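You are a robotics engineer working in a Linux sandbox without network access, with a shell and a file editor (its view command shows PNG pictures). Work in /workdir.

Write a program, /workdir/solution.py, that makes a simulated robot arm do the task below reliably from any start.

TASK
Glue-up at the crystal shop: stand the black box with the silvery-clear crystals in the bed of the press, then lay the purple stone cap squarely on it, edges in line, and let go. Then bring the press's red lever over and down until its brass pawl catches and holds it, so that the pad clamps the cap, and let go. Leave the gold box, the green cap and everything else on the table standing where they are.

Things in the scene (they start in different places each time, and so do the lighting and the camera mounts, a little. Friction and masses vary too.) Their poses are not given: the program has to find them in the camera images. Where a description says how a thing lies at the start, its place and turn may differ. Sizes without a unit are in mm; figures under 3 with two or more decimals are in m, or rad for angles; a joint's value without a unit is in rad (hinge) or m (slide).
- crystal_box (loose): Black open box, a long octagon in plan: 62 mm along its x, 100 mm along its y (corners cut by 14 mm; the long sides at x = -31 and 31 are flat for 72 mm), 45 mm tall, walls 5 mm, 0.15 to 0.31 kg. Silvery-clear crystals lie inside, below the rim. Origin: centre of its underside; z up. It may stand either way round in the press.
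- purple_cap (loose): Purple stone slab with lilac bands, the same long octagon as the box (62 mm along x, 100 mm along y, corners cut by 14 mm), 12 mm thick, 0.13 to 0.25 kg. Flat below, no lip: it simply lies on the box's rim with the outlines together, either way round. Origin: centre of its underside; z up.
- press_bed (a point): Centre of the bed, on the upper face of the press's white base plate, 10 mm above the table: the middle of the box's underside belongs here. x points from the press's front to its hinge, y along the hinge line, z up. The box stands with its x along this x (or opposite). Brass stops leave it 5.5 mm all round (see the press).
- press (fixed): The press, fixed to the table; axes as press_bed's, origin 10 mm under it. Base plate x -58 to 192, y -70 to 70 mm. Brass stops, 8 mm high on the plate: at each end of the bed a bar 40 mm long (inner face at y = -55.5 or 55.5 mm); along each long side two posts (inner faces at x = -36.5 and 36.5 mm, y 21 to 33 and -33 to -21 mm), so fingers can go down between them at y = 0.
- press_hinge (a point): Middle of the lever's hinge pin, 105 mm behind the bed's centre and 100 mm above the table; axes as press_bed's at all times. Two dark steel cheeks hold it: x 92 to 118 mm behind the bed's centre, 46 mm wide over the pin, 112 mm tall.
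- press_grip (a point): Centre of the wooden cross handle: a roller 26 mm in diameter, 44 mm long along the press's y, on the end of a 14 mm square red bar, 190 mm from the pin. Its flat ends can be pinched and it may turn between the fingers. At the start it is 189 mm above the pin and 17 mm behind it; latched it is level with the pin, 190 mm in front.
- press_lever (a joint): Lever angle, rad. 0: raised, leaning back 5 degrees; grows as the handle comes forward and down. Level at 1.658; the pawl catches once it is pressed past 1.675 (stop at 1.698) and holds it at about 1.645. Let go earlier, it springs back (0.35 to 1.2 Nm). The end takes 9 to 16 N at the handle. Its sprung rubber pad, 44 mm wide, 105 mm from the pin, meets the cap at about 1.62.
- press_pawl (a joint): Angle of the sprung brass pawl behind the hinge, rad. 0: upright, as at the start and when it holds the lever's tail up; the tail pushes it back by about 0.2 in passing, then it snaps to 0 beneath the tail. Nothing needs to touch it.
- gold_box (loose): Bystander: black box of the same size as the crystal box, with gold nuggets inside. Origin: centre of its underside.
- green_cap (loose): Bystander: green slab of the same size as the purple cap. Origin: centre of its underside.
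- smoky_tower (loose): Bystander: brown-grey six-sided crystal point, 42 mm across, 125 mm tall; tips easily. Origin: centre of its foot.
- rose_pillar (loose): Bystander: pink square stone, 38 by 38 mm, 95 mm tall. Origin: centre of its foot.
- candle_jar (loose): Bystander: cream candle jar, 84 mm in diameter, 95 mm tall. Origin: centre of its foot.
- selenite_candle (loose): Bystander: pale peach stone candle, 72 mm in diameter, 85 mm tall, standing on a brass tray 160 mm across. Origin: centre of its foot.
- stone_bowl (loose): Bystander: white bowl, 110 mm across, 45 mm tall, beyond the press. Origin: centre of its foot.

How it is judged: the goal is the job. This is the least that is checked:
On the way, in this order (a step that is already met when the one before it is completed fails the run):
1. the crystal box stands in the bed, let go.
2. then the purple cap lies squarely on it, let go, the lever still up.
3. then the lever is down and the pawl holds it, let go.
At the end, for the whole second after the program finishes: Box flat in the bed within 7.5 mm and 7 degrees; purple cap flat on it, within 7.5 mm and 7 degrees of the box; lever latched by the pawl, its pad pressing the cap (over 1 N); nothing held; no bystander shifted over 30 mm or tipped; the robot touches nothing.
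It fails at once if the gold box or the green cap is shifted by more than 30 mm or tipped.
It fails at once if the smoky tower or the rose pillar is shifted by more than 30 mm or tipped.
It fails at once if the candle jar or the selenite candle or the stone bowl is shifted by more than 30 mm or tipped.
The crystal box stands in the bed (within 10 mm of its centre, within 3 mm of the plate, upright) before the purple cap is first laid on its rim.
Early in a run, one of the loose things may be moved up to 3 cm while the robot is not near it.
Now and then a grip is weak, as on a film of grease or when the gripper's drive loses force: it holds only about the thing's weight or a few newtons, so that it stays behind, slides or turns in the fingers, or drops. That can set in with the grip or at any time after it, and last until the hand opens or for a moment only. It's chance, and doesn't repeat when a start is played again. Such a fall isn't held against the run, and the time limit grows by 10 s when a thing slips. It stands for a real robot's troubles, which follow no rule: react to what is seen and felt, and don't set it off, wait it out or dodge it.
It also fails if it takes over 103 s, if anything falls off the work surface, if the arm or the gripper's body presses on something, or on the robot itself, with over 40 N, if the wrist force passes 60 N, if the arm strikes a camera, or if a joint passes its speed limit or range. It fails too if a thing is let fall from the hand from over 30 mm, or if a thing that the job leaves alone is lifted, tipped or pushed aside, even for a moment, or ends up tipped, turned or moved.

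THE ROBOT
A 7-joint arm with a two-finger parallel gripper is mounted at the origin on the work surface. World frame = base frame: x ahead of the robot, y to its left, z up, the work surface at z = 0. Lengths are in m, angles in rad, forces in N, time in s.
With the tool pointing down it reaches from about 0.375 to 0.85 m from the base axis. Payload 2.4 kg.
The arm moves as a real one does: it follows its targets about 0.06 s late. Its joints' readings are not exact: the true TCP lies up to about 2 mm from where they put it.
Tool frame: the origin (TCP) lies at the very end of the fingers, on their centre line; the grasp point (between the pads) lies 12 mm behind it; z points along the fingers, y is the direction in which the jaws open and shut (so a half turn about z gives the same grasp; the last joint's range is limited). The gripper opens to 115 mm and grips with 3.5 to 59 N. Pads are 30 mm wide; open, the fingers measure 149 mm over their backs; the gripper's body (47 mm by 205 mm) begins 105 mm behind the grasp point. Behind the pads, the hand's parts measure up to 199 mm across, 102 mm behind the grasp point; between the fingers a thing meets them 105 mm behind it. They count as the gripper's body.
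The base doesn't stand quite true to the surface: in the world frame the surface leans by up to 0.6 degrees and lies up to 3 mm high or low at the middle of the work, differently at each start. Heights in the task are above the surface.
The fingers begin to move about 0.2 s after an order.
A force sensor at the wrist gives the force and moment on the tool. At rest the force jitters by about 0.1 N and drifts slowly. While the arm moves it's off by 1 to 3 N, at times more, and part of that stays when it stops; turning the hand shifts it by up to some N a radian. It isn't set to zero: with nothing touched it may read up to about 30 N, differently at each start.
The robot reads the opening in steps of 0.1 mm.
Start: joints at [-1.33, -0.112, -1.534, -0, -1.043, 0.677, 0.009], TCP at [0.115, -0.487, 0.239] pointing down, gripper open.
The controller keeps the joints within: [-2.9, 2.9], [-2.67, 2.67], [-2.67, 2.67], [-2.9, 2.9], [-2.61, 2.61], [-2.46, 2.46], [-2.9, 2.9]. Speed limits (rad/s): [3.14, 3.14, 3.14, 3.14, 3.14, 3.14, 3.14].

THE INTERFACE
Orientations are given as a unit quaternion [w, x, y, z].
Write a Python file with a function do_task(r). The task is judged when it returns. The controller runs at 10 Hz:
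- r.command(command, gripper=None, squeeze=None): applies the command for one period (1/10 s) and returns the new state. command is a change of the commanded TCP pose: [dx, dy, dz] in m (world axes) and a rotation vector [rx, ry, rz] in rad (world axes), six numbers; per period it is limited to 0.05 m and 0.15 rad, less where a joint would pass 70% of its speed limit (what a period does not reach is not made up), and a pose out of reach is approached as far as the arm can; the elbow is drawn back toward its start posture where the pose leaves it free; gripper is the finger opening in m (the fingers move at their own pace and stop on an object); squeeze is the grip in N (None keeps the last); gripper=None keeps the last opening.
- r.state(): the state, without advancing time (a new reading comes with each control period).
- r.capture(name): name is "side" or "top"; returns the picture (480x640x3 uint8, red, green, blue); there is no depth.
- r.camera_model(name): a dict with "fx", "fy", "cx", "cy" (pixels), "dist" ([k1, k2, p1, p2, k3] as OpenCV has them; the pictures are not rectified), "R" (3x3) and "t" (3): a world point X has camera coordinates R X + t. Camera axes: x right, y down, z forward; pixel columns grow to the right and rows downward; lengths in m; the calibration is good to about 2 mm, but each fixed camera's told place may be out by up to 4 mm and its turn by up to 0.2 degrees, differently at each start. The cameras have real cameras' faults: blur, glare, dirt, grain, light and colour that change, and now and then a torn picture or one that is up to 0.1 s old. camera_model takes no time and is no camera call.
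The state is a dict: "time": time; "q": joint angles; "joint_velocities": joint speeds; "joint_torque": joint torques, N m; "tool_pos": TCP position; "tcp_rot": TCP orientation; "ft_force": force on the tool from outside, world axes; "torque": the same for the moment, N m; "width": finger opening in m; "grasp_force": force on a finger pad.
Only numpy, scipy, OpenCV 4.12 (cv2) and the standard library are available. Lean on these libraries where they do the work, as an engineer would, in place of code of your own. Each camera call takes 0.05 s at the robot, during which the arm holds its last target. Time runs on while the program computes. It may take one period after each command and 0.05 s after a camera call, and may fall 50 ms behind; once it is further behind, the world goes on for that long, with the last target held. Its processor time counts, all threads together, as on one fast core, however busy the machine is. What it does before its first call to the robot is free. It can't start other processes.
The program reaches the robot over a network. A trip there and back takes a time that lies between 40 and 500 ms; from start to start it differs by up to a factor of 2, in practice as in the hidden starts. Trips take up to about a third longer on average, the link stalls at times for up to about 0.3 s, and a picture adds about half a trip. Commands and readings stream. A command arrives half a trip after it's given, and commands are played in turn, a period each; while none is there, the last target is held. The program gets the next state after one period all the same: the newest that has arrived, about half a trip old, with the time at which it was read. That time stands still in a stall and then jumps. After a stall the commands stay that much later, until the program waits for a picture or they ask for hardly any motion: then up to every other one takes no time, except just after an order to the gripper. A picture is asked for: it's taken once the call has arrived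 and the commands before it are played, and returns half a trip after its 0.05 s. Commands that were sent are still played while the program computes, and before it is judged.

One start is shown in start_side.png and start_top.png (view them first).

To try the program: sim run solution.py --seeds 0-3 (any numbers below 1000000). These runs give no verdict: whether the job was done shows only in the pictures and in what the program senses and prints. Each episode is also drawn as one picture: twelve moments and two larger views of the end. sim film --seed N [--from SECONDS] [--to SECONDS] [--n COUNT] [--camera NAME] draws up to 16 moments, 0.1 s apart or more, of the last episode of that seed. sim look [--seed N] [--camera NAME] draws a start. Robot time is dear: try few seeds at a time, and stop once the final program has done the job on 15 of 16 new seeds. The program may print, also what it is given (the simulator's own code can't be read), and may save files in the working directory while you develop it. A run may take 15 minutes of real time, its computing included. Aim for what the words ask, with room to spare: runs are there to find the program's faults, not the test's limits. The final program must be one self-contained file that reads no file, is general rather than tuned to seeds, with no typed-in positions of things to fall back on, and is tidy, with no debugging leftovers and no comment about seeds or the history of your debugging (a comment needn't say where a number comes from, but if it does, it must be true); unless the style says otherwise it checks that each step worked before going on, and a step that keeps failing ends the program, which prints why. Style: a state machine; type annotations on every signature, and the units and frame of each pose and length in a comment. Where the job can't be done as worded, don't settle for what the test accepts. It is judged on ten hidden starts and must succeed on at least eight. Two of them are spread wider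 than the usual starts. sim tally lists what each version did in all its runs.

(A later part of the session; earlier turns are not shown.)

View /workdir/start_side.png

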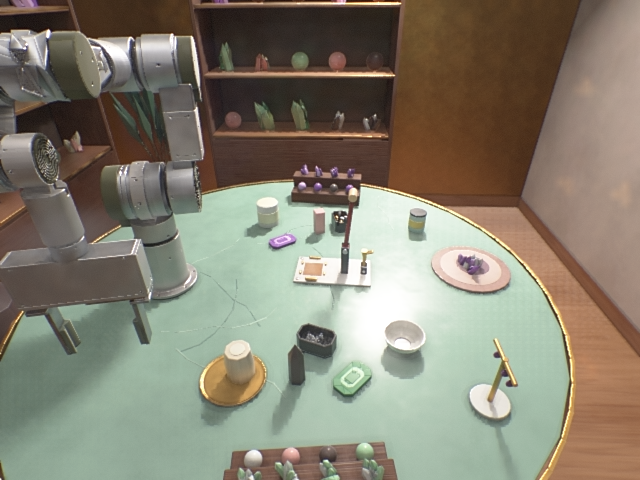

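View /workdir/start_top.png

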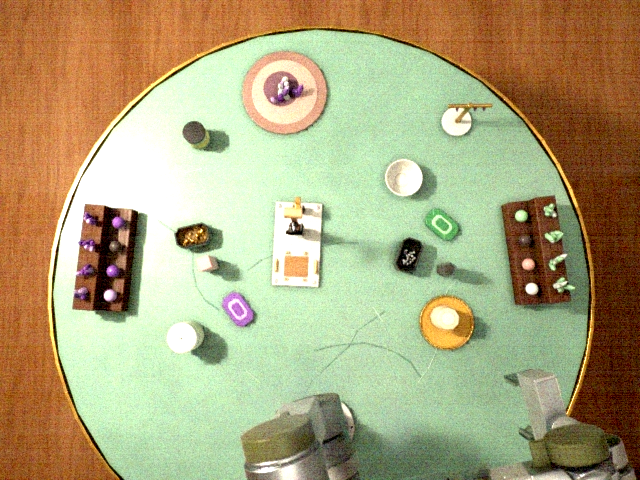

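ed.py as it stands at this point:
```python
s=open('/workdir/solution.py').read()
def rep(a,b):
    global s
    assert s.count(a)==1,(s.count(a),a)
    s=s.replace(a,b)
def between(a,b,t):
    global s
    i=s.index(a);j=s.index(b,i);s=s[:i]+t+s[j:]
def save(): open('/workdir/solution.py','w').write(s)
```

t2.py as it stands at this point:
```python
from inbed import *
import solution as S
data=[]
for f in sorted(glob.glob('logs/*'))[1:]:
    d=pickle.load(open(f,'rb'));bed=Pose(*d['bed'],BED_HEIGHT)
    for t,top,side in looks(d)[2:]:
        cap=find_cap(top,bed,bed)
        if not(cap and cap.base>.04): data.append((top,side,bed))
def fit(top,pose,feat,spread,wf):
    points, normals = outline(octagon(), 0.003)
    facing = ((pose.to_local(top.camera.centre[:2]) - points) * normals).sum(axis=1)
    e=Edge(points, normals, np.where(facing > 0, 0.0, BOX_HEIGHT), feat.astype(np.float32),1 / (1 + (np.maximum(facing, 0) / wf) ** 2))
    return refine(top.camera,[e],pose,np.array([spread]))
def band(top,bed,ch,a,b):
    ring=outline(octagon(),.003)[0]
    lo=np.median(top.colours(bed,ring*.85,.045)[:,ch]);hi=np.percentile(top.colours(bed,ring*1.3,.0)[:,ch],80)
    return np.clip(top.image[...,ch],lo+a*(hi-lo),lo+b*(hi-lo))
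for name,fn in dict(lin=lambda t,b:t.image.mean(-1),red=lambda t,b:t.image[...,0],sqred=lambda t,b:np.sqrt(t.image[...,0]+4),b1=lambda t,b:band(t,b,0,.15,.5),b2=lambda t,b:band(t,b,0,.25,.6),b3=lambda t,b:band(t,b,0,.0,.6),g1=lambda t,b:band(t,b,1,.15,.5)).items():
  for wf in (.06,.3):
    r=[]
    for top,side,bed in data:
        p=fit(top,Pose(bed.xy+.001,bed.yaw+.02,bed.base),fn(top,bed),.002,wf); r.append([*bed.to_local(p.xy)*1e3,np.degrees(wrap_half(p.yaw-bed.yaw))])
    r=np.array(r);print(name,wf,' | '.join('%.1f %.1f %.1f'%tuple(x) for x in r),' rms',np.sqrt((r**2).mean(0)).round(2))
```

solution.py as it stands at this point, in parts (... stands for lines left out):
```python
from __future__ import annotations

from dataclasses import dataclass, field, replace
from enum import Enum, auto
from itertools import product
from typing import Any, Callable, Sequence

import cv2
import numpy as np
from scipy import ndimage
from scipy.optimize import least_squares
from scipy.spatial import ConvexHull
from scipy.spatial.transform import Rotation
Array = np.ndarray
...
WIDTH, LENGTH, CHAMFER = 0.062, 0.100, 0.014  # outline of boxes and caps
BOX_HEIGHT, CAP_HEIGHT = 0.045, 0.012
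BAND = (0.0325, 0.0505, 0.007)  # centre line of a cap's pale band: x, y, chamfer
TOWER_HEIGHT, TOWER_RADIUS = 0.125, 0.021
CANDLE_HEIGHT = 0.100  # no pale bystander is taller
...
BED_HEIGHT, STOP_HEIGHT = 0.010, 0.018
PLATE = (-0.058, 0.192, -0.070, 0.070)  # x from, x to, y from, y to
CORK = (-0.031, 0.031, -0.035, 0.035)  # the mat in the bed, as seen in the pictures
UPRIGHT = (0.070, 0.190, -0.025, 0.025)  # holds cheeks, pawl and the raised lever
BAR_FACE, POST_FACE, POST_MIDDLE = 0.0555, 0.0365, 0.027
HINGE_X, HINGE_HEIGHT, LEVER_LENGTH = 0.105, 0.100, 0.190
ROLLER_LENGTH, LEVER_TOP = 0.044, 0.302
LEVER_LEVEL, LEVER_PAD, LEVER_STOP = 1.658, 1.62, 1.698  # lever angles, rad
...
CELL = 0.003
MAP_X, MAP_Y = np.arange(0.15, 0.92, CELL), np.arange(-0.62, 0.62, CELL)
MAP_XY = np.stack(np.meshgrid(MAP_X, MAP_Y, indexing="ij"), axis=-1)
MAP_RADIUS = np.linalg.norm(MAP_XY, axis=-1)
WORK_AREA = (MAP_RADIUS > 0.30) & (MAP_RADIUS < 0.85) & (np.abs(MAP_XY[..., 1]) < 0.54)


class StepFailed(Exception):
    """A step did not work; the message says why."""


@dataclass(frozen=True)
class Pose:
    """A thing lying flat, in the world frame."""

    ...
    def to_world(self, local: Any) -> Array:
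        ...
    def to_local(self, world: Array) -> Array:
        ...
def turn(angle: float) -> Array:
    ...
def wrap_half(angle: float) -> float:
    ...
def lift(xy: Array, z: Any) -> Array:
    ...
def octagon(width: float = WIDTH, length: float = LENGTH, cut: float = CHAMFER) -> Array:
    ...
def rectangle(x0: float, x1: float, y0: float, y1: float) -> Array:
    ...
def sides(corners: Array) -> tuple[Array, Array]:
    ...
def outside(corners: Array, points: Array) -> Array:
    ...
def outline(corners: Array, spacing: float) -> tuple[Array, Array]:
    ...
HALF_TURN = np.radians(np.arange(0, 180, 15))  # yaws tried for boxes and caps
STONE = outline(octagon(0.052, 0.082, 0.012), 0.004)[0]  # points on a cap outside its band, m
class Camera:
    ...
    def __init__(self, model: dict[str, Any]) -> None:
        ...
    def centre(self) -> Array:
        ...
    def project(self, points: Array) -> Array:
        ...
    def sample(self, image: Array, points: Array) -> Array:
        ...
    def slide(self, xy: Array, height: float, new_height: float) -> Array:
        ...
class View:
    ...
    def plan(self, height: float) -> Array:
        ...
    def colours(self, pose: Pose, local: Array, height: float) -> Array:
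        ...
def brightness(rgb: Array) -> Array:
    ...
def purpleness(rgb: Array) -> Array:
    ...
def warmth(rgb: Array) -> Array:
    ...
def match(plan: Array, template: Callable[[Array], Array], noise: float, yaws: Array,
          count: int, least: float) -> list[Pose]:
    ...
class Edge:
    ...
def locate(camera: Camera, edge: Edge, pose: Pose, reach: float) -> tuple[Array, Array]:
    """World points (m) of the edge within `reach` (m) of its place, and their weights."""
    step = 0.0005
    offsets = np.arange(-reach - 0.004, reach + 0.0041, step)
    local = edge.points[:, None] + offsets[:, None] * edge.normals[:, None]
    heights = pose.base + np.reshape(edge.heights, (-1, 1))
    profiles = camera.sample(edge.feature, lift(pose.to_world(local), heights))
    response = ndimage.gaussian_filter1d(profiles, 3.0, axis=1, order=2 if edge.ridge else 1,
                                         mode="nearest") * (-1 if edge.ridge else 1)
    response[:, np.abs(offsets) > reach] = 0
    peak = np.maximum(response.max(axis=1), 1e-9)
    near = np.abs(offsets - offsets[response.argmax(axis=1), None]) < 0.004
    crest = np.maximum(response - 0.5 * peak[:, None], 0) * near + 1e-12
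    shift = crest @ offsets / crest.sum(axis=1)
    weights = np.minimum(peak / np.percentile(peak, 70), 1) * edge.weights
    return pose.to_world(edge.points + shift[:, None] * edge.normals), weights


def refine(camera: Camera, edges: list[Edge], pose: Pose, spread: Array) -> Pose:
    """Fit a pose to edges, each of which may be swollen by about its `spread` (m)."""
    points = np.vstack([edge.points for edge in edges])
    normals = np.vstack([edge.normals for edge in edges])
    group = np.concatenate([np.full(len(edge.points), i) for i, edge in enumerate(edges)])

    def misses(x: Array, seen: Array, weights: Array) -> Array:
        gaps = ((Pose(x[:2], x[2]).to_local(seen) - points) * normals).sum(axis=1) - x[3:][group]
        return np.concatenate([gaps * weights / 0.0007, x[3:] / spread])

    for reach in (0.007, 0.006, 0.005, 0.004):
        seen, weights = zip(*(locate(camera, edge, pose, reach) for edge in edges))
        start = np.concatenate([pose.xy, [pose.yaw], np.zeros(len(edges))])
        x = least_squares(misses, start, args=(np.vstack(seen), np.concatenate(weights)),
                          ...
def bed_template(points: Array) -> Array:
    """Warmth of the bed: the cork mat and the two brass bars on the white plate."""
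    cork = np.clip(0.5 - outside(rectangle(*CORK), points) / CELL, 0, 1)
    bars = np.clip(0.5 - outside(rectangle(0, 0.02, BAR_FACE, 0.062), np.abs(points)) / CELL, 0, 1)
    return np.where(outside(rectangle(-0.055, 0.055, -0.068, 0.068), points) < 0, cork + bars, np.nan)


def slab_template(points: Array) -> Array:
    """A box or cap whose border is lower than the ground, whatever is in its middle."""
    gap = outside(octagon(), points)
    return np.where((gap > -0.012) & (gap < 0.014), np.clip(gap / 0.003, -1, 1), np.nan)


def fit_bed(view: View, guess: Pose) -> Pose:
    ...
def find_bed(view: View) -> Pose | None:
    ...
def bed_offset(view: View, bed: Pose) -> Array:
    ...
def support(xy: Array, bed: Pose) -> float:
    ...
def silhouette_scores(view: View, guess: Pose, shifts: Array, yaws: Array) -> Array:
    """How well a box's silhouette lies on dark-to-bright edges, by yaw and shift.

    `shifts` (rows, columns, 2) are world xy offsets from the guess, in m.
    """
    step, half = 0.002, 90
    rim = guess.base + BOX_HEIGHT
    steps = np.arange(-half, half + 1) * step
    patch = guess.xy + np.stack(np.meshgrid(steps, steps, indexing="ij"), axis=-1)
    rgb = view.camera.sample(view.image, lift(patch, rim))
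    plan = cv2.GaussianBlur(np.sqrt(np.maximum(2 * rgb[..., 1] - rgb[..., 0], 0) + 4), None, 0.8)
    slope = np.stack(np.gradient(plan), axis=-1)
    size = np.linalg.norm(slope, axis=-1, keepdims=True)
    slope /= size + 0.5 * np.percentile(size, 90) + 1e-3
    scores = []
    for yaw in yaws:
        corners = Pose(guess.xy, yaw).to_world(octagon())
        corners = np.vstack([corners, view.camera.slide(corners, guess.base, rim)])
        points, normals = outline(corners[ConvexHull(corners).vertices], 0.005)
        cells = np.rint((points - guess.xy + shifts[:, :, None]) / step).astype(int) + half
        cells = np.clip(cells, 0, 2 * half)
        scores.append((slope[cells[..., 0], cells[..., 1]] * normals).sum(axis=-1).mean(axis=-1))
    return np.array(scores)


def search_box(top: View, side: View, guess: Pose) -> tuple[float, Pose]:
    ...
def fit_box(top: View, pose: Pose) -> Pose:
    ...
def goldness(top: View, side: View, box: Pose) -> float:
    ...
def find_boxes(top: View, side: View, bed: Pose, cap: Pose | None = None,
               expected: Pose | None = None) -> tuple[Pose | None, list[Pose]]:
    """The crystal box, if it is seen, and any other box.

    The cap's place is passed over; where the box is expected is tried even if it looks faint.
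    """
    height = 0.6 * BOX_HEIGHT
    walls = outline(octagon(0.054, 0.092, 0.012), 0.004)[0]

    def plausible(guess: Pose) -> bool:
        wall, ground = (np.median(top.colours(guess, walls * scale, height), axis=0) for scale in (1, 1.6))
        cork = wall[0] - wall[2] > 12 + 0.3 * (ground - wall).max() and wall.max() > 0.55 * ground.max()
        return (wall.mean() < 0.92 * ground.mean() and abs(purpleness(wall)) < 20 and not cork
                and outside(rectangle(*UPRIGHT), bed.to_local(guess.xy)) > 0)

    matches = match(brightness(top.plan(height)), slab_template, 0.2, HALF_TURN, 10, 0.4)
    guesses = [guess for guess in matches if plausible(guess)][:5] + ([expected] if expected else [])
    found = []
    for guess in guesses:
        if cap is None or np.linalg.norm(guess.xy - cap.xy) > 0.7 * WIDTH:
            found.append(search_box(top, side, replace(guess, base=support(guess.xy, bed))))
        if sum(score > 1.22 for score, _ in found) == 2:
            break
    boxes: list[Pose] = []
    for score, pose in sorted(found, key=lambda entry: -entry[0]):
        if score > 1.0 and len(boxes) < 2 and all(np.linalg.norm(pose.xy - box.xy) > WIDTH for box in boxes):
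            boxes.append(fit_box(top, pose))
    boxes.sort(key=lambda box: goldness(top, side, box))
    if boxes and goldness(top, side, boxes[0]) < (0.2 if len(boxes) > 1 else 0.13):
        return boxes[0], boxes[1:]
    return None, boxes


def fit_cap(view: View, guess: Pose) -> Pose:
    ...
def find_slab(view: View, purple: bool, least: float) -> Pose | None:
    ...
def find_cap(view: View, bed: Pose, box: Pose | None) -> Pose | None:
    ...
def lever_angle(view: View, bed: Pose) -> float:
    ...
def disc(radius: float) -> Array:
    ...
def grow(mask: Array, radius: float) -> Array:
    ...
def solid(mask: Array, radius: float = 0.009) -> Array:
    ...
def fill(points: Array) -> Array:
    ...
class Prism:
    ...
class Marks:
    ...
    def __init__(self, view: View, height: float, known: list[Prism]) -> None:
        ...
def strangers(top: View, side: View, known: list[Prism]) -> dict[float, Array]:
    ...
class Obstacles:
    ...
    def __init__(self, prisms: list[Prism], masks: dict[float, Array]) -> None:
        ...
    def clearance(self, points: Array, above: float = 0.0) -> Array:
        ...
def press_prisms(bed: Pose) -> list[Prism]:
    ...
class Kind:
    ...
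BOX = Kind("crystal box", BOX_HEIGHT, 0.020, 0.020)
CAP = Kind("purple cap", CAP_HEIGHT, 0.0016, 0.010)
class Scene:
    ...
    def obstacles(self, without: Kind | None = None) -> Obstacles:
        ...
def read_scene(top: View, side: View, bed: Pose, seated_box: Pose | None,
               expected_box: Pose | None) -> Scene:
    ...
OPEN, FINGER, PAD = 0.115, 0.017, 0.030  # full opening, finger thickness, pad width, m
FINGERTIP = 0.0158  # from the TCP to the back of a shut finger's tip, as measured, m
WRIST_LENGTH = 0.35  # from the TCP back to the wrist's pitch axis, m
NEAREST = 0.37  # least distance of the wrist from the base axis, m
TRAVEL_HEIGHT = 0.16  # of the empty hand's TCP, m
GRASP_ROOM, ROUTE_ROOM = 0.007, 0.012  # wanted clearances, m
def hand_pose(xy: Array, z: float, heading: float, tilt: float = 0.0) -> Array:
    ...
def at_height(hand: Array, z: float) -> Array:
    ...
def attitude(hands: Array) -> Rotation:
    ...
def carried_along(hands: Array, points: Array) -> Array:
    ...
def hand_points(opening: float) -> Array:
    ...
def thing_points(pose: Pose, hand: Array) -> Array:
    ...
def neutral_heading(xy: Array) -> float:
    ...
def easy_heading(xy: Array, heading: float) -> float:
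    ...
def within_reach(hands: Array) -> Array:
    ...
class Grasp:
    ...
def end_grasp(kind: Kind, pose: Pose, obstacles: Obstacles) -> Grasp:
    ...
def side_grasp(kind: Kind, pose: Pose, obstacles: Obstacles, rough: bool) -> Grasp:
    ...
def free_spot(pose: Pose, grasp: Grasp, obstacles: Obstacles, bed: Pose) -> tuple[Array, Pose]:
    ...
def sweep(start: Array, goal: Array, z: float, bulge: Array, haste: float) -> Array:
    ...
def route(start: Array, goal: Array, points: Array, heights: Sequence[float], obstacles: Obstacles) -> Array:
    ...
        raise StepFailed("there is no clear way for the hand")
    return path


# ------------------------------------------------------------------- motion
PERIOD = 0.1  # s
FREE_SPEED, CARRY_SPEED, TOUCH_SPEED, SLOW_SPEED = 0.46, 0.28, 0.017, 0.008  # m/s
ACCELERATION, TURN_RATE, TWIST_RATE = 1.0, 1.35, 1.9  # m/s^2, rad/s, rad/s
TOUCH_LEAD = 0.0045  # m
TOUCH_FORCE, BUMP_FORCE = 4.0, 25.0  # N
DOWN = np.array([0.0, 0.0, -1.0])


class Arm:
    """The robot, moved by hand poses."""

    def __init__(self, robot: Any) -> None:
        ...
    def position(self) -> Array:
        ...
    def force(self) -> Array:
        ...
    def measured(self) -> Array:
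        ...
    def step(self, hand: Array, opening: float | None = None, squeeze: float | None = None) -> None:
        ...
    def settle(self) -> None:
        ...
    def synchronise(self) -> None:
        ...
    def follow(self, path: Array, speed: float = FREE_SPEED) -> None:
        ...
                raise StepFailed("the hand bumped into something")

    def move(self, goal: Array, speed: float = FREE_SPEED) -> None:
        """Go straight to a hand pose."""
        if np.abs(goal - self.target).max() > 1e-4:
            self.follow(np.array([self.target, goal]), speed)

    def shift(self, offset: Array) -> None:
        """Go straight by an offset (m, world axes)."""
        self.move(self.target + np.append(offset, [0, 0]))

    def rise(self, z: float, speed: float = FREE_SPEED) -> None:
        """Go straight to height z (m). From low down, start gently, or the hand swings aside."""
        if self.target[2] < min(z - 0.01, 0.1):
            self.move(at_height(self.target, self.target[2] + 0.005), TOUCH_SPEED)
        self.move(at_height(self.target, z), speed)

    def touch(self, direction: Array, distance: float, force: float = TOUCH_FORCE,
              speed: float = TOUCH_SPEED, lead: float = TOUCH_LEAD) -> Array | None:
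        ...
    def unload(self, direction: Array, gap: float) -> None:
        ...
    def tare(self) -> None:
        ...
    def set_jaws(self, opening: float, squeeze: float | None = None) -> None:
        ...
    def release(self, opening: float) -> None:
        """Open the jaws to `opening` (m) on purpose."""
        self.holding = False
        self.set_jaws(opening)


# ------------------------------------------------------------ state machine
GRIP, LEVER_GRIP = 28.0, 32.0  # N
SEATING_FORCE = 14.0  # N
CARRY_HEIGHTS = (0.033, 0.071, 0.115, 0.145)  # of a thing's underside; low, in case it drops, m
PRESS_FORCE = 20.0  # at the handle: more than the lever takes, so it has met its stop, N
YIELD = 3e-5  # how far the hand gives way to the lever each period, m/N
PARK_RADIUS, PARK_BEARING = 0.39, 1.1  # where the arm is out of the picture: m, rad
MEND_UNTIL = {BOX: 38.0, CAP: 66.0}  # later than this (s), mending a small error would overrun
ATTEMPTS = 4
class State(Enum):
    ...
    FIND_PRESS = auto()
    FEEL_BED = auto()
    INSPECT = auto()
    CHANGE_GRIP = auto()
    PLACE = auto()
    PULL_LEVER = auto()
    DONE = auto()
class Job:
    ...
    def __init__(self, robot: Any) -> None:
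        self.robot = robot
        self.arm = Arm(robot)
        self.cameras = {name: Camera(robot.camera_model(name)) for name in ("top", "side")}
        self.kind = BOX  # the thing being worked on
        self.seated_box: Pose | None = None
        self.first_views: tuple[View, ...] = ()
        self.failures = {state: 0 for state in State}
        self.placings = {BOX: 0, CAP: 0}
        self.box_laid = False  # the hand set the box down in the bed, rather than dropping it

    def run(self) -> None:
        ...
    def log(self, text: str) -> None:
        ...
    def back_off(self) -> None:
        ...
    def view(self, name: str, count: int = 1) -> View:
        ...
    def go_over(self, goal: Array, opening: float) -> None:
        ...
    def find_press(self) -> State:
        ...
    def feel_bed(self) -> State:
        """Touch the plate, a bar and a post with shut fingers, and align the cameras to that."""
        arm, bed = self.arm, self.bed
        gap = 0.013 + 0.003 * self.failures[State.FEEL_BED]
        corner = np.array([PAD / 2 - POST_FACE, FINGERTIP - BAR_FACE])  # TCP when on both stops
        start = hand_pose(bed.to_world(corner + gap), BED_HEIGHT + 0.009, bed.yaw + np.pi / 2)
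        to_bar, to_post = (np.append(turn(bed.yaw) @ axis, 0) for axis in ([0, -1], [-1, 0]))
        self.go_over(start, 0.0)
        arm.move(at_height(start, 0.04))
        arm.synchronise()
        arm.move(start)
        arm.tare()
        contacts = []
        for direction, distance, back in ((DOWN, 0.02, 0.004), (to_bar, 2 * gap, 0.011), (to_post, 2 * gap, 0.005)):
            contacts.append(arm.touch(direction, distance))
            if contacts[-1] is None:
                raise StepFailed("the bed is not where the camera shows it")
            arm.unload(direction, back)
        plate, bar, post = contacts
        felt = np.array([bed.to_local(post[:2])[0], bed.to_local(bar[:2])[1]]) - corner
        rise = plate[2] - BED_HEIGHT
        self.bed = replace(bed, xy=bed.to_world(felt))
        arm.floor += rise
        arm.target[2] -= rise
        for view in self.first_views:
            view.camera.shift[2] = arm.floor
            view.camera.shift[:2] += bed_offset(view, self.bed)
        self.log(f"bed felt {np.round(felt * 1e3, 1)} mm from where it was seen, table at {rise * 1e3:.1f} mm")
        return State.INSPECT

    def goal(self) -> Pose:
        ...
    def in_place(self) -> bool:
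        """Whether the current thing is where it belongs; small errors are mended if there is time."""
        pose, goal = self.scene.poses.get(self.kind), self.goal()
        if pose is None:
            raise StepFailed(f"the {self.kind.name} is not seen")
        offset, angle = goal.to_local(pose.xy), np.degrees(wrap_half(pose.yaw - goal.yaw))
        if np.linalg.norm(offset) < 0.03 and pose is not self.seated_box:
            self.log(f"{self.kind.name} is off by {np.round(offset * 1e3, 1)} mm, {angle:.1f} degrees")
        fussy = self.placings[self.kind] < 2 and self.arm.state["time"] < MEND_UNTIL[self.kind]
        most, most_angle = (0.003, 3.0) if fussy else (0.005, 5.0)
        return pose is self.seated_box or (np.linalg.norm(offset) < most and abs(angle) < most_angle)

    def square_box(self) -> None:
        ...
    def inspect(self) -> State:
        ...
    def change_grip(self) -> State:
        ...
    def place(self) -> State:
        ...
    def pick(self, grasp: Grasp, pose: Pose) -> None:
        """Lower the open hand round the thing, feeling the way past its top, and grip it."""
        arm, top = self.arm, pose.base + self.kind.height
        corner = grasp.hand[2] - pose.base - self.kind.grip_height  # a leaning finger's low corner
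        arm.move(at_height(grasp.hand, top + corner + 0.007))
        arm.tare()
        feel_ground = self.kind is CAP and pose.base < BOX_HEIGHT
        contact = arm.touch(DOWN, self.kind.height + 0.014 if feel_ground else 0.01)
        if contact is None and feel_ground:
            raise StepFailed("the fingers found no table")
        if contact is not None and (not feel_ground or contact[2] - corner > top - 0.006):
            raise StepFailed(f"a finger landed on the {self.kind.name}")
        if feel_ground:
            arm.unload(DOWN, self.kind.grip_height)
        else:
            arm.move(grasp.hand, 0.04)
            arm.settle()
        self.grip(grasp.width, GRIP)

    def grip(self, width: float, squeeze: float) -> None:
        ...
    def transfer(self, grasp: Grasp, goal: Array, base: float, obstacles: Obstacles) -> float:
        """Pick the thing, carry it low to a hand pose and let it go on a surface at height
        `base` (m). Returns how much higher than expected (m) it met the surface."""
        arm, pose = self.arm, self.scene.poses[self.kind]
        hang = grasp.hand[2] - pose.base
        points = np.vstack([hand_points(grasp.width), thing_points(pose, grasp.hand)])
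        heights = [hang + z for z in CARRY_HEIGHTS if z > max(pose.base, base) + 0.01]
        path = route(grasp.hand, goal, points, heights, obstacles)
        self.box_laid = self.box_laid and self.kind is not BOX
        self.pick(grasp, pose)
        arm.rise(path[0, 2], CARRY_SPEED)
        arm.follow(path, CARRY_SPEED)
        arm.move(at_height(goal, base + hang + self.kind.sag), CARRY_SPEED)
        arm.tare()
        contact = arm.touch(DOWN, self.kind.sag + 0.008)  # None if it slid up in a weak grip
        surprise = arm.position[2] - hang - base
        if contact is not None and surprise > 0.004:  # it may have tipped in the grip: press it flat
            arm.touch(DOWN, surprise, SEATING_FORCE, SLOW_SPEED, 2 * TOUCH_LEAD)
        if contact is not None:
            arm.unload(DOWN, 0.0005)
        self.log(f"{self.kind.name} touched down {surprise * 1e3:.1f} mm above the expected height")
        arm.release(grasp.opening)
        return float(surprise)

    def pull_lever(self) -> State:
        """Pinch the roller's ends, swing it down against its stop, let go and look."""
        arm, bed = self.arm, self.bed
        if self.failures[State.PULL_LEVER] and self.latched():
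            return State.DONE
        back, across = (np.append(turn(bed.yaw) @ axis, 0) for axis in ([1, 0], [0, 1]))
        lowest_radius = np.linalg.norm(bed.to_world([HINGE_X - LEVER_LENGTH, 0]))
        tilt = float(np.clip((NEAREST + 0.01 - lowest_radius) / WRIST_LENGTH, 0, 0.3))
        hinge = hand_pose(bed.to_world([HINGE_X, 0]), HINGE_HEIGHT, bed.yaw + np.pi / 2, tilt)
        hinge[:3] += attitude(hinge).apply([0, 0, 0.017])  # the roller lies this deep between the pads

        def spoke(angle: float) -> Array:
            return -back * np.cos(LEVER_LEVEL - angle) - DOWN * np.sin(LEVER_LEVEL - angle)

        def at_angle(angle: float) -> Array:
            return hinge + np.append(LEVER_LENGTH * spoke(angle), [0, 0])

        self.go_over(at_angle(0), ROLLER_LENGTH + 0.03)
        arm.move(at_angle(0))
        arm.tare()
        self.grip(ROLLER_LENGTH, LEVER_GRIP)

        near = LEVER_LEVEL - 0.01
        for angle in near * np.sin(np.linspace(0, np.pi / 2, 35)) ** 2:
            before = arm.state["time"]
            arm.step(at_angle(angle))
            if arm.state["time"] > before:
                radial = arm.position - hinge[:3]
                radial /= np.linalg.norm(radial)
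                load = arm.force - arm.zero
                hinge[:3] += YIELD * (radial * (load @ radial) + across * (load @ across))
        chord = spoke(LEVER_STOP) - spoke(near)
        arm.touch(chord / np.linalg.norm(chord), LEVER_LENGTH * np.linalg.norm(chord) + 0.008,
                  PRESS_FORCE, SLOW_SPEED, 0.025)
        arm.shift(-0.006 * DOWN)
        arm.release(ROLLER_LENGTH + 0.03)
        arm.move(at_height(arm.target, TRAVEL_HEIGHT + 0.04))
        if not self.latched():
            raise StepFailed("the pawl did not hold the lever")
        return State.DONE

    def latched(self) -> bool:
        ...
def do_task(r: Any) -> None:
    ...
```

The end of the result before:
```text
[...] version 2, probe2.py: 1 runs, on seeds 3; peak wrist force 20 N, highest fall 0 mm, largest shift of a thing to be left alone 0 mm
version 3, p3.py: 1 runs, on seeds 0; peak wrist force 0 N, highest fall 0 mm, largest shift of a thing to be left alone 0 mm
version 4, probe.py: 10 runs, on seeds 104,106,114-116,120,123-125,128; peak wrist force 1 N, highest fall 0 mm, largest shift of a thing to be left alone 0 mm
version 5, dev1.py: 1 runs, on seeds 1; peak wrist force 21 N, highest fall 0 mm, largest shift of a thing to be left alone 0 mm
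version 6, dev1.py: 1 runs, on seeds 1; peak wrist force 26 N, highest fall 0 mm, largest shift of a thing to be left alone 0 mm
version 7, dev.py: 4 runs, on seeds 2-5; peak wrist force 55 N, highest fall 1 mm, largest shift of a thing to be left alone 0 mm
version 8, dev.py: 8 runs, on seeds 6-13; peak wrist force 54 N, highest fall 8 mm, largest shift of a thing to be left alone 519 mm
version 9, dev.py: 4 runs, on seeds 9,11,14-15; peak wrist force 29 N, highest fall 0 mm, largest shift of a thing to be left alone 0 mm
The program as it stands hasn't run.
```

```bash
cd /workdir && cat > tidy1.py <<'EOF'
from ed import *
rep('''from __future__ import annotations

from dataclasses import dataclass, field, replace
''','''"""Glue-up at the crystal shop: stand the crystal box in the press, cap it, latch the lever.

The state machine (class Job):

    FIND_PRESS -> FEEL_BED -> INSPECT -> PULL_LEVER -> DONE
                               |   ^
                               v   |
                   [CHANGE_GRIP ->] PLACE      for the box, then for the cap

INSPECT looks at the whole table, so it both checks the last step and chooses the next.
A step that fails is backed out of and tried again; one that keeps failing ends the program.

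Units are m, rad, N and s. Frames:
    world   the robot's base frame, except that heights count from the table
    bed     origin at the centre of the press's bed, x toward the hinge, y along the hinge
    own     of a box or cap: origin at the centre of its underside, y along its length
    tool    origin at the fingertips (TCP), z along the fingers, y along the jaws' travel
"""
from __future__ import annotations

from dataclasses import dataclass, replace
''')
rep("TOUCH_LEAD = 0.0045  # m\n","TOUCH_LEAD = 0.0045  # how far the target may run ahead of the arm when feeling, m\n")
rep("ACCELERATION, TURN_RATE, TWIST_RATE = 1.0, 1.35, 1.9  # m/s^2, rad/s, rad/s","ACCELERATION = 1.0  # m/s^2\nTURN_RATE, TWIST_RATE = 1.35, 1.9  # of the hand and of the last joint, rad/s")
rep("DOWN = np.array([0.0, 0.0, -1.0])","DOWN = np.array([0.0, 0.0, -1.0])  # world axes")
rep("SEATING_FORCE = 14.0  # N","SEATING_FORCE = 14.0  # presses a tipped thing flat, N")
rep('''    def shift(self, offset: Array) -> None:
        """Go straight by an offset (m, world axes)."""
        self.move(self.target + np.append(offset, [0, 0]))

''','')
rep("arm.shift(-0.006 * DOWN)","arm.move(at_height(arm.target, arm.target[2] + 0.006))")
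rep('''        def spoke(angle: float) -> Array:
''','''        def spoke(angle: float) -> Array:
            """World unit vector from the pin to the roller at a lever angle (rad)."""
''')
rep('''        def at_angle(angle: float) -> Array:
''','''        def at_angle(angle: float) -> Array:
            """Hand pose that holds the roller at a lever angle (rad)."""
''')
rep('''    def misses(x: Array, seen: Array, weights: Array) -> Array:
''','''    def misses(x: Array, seen: Array, weights: Array) -> Array:
        """Scaled residuals for x = [world x, y (m), yaw (rad), each edge's swelling (m)]."""
''')
rep('''    def plausible(guess: Pose) -> bool:
''','''    def plausible(guess: Pose) -> bool:
        """Whether a match has dark, colourless walls and is no part of the press."""
''')
rep('''    walls = outline(octagon(0.054, 0.092, 0.012), 0.004)[0]
''','''    walls = outline(octagon(0.054, 0.092, 0.012), 0.004)[0]  # own frame, m
''')
rep('''    """A step did not work''','''    """A step did not work''')
rep("    step = 0.0005\n","    step = 0.0005  # m\n")
rep("    step, half = 0.002, 90\n","    step, half = 0.002, 90  # m, cells\n")
rep("        gap = 0.013 + 0.003 * self.failures[State.FEEL_BED]\n","        gap = 0.013 + 0.003 * self.failures[State.FEEL_BED]  # from both stops at the start, m\n")
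rep("# TCP when on both stops","# TCP on both stops, bed frame, m")
rep("        hang = grasp.hand[2] - pose.base\n","        hang = grasp.hand[2] - pose.base  # of the thing's underside below the TCP, m\n")
rep("# a leaning finger's low corner","# the TCP over a leaning finger's corner, m")
rep("        near = LEVER_LEVEL - 0.01\n","        near = LEVER_LEVEL - 0.01  # from here on the hand feels its way, rad\n")
rep("# the roller lies this deep between the pads","# the roller's depth between the pads, m")
rep("most, most_angle = (0.003, 3.0) if fussy else (0.005, 5.0)","most, most_angle = (0.003, 3.0) if fussy else (0.005, 5.0)  # m, degrees")
rep('''    """Warmth of the bed: the cork mat and the two brass bars on the white plate."""''','''    """Warmth at points (m, bed frame): the cork mat and two brass bars on the white plate."""''')
rep('''    """A box or cap whose border is lower than the ground, whatever is in its middle."""''','''    """Values at points (m, own frame) of a box or cap: low on its border, high around it."""''')
rep("        self.first_views: tuple[View, ...] = ()\n","        self.first_views: tuple[View, ...] = ()  # of the empty press\n")
rep("        self.seated_box: Pose | None = None\n","        self.seated_box: Pose | None = None  # once it is seen to stand in the bed\n")
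save()
EOF
python tidy1.py; cat > chk.py <<'EOF'
import ast,re
s=open('solution.py').read(); t=ast.parse(s)
for n in ast.walk(t):
    if isinstance(n,ast.FunctionDef):
        if n.returns is None: print('ret',n.name)
        for a in n.args.args:
            if a.annotation is None and a.arg!='self': print('arg',n.name,a.arg)
        if not ast.get_docstring(n) and n.name!='__init__': print('doc',n.name)
names=set()
for n in ast.walk(t):
    if isinstance(n,(ast.FunctionDef,ast.ClassDef)): names.add(n.name)
    if isinstance(n,ast.Name) and isinstance(n.ctx,ast.Store): names.add(n.id)
    if isinstance(n,ast.Attribute) and isinstance(n.ctx,ast.Store): names.add(n.attr)
    if isinstance(n,(ast.Import,ast.ImportFrom)): names|={a.asname or a.name for a in n.names}
    if isinstance(n,ast.arg): names.add(n.arg)
for n in names:
    if len(re.findall(r'\b'+n+r'\b',s))<2: print('unused',n)
print(max(map(len,s.split('\n'))), [i+1 for i,l in enumerate(s.split('\n')) if len(l)>112], '\n\n\n\n' in s)
EOF
python chk.py; python -c "import solution"; ls logs; cat inbed.py peaks.py
```

```text
unused do_task
unused POST_MIDDLE
unused annotations
116 [839, 1043] False
220910_3485.pkl
220910_3486.pkl
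220911_3483.pkl
220918_3481.pkl
import pickle,sys,glob
from solution import *
def looks(d):
    cams={k:Camera(m) for k,(m,s) in d['cams'].items()}
    for k in cams: cams[k].shift=d['cams'][k][1]
    P=d['P'];out=[]
    for i in range(len(P)-3):
        if [p[0] for p in P[i:i+4]]==['top']*3+['side']:
            out.append((P[i][1],View(cams['top'],np.median([p[2] for p in P[i:i+3]],0).astype(np.float32)),View(cams['side'],P[i+3][2].astype(np.float32))))
    return out
def tile(v,bed,h,poses,half=.085,n=340):
    s=np.linspace(-half,half,n);G=np.stack(np.meshgrid(s,s,indexing='ij'),-1)
    im=cv2.remap(v.image,v.camera.project(lift(bed.to_world(-G),h)).astype(np.float32),None,cv2.INTER_CUBIC)
    a=(255*np.clip(im/np.percentile(im,98),0,1)**.7).astype(np.uint8)[:,:,::-1].copy()
    for p in poses:
        if p: 
            for q in (-bed.to_local(p.to_world(outline(octagon(),.008)[0]))[:,::-1]+half)/(2*half)*(n-1): cv2.circle(a,tuple(np.rint(q).astype(int).tolist()),1,(0,0,255),-1)
    return a
if __name__=='__main__':
  rows=[]
  for f in sys.argv[1:]:
    d=pickle.load(open(f,'rb'));bed=Pose(*d['bed'],BED_HEIGHT);seated=None;row=[]
    for t,top,side in looks(d)[2:]:
        cap=find_cap(top,bed,seated)
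        if cap and cap.base>.04: row.append(tile(top,bed,.067,[cap]));p=cap
        else:
            p=seated=find_boxes(top,side,bed)[0]; row.append(tile(top,bed,.055,[p]))
        if p: print(f,round(t,1),(bed.to_local(p.xy)*1e3).round(1),round(np.degrees(wrap_half(p.yaw-bed.yaw)),1))
    rows+=row
  while len(rows)%5: rows.append(rows[0]*0)
  cv2.imwrite('pics/z.png',np.vstack([np.hstack(rows[i:i+5]) for i in range(0,len(rows),5)]))
import pickle,sys,numpy as np
for f in sys.argv[1:]:
    d=pickle.load(open(f,'rb'));f0=d['L'][0]['ft_force'];out=[]
    for l in d['L']:
        F=np.linalg.norm(l['ft_force']-f0)
        if F>15:
            if out and l['time']-out[-1][0]<1: out[-1]=(l['time'],max(F,out[-1][1]))
            else: out.append((l['time'],F))
    print(f,' '.join('%.1fs:%.0fN'%o for o in out))
```

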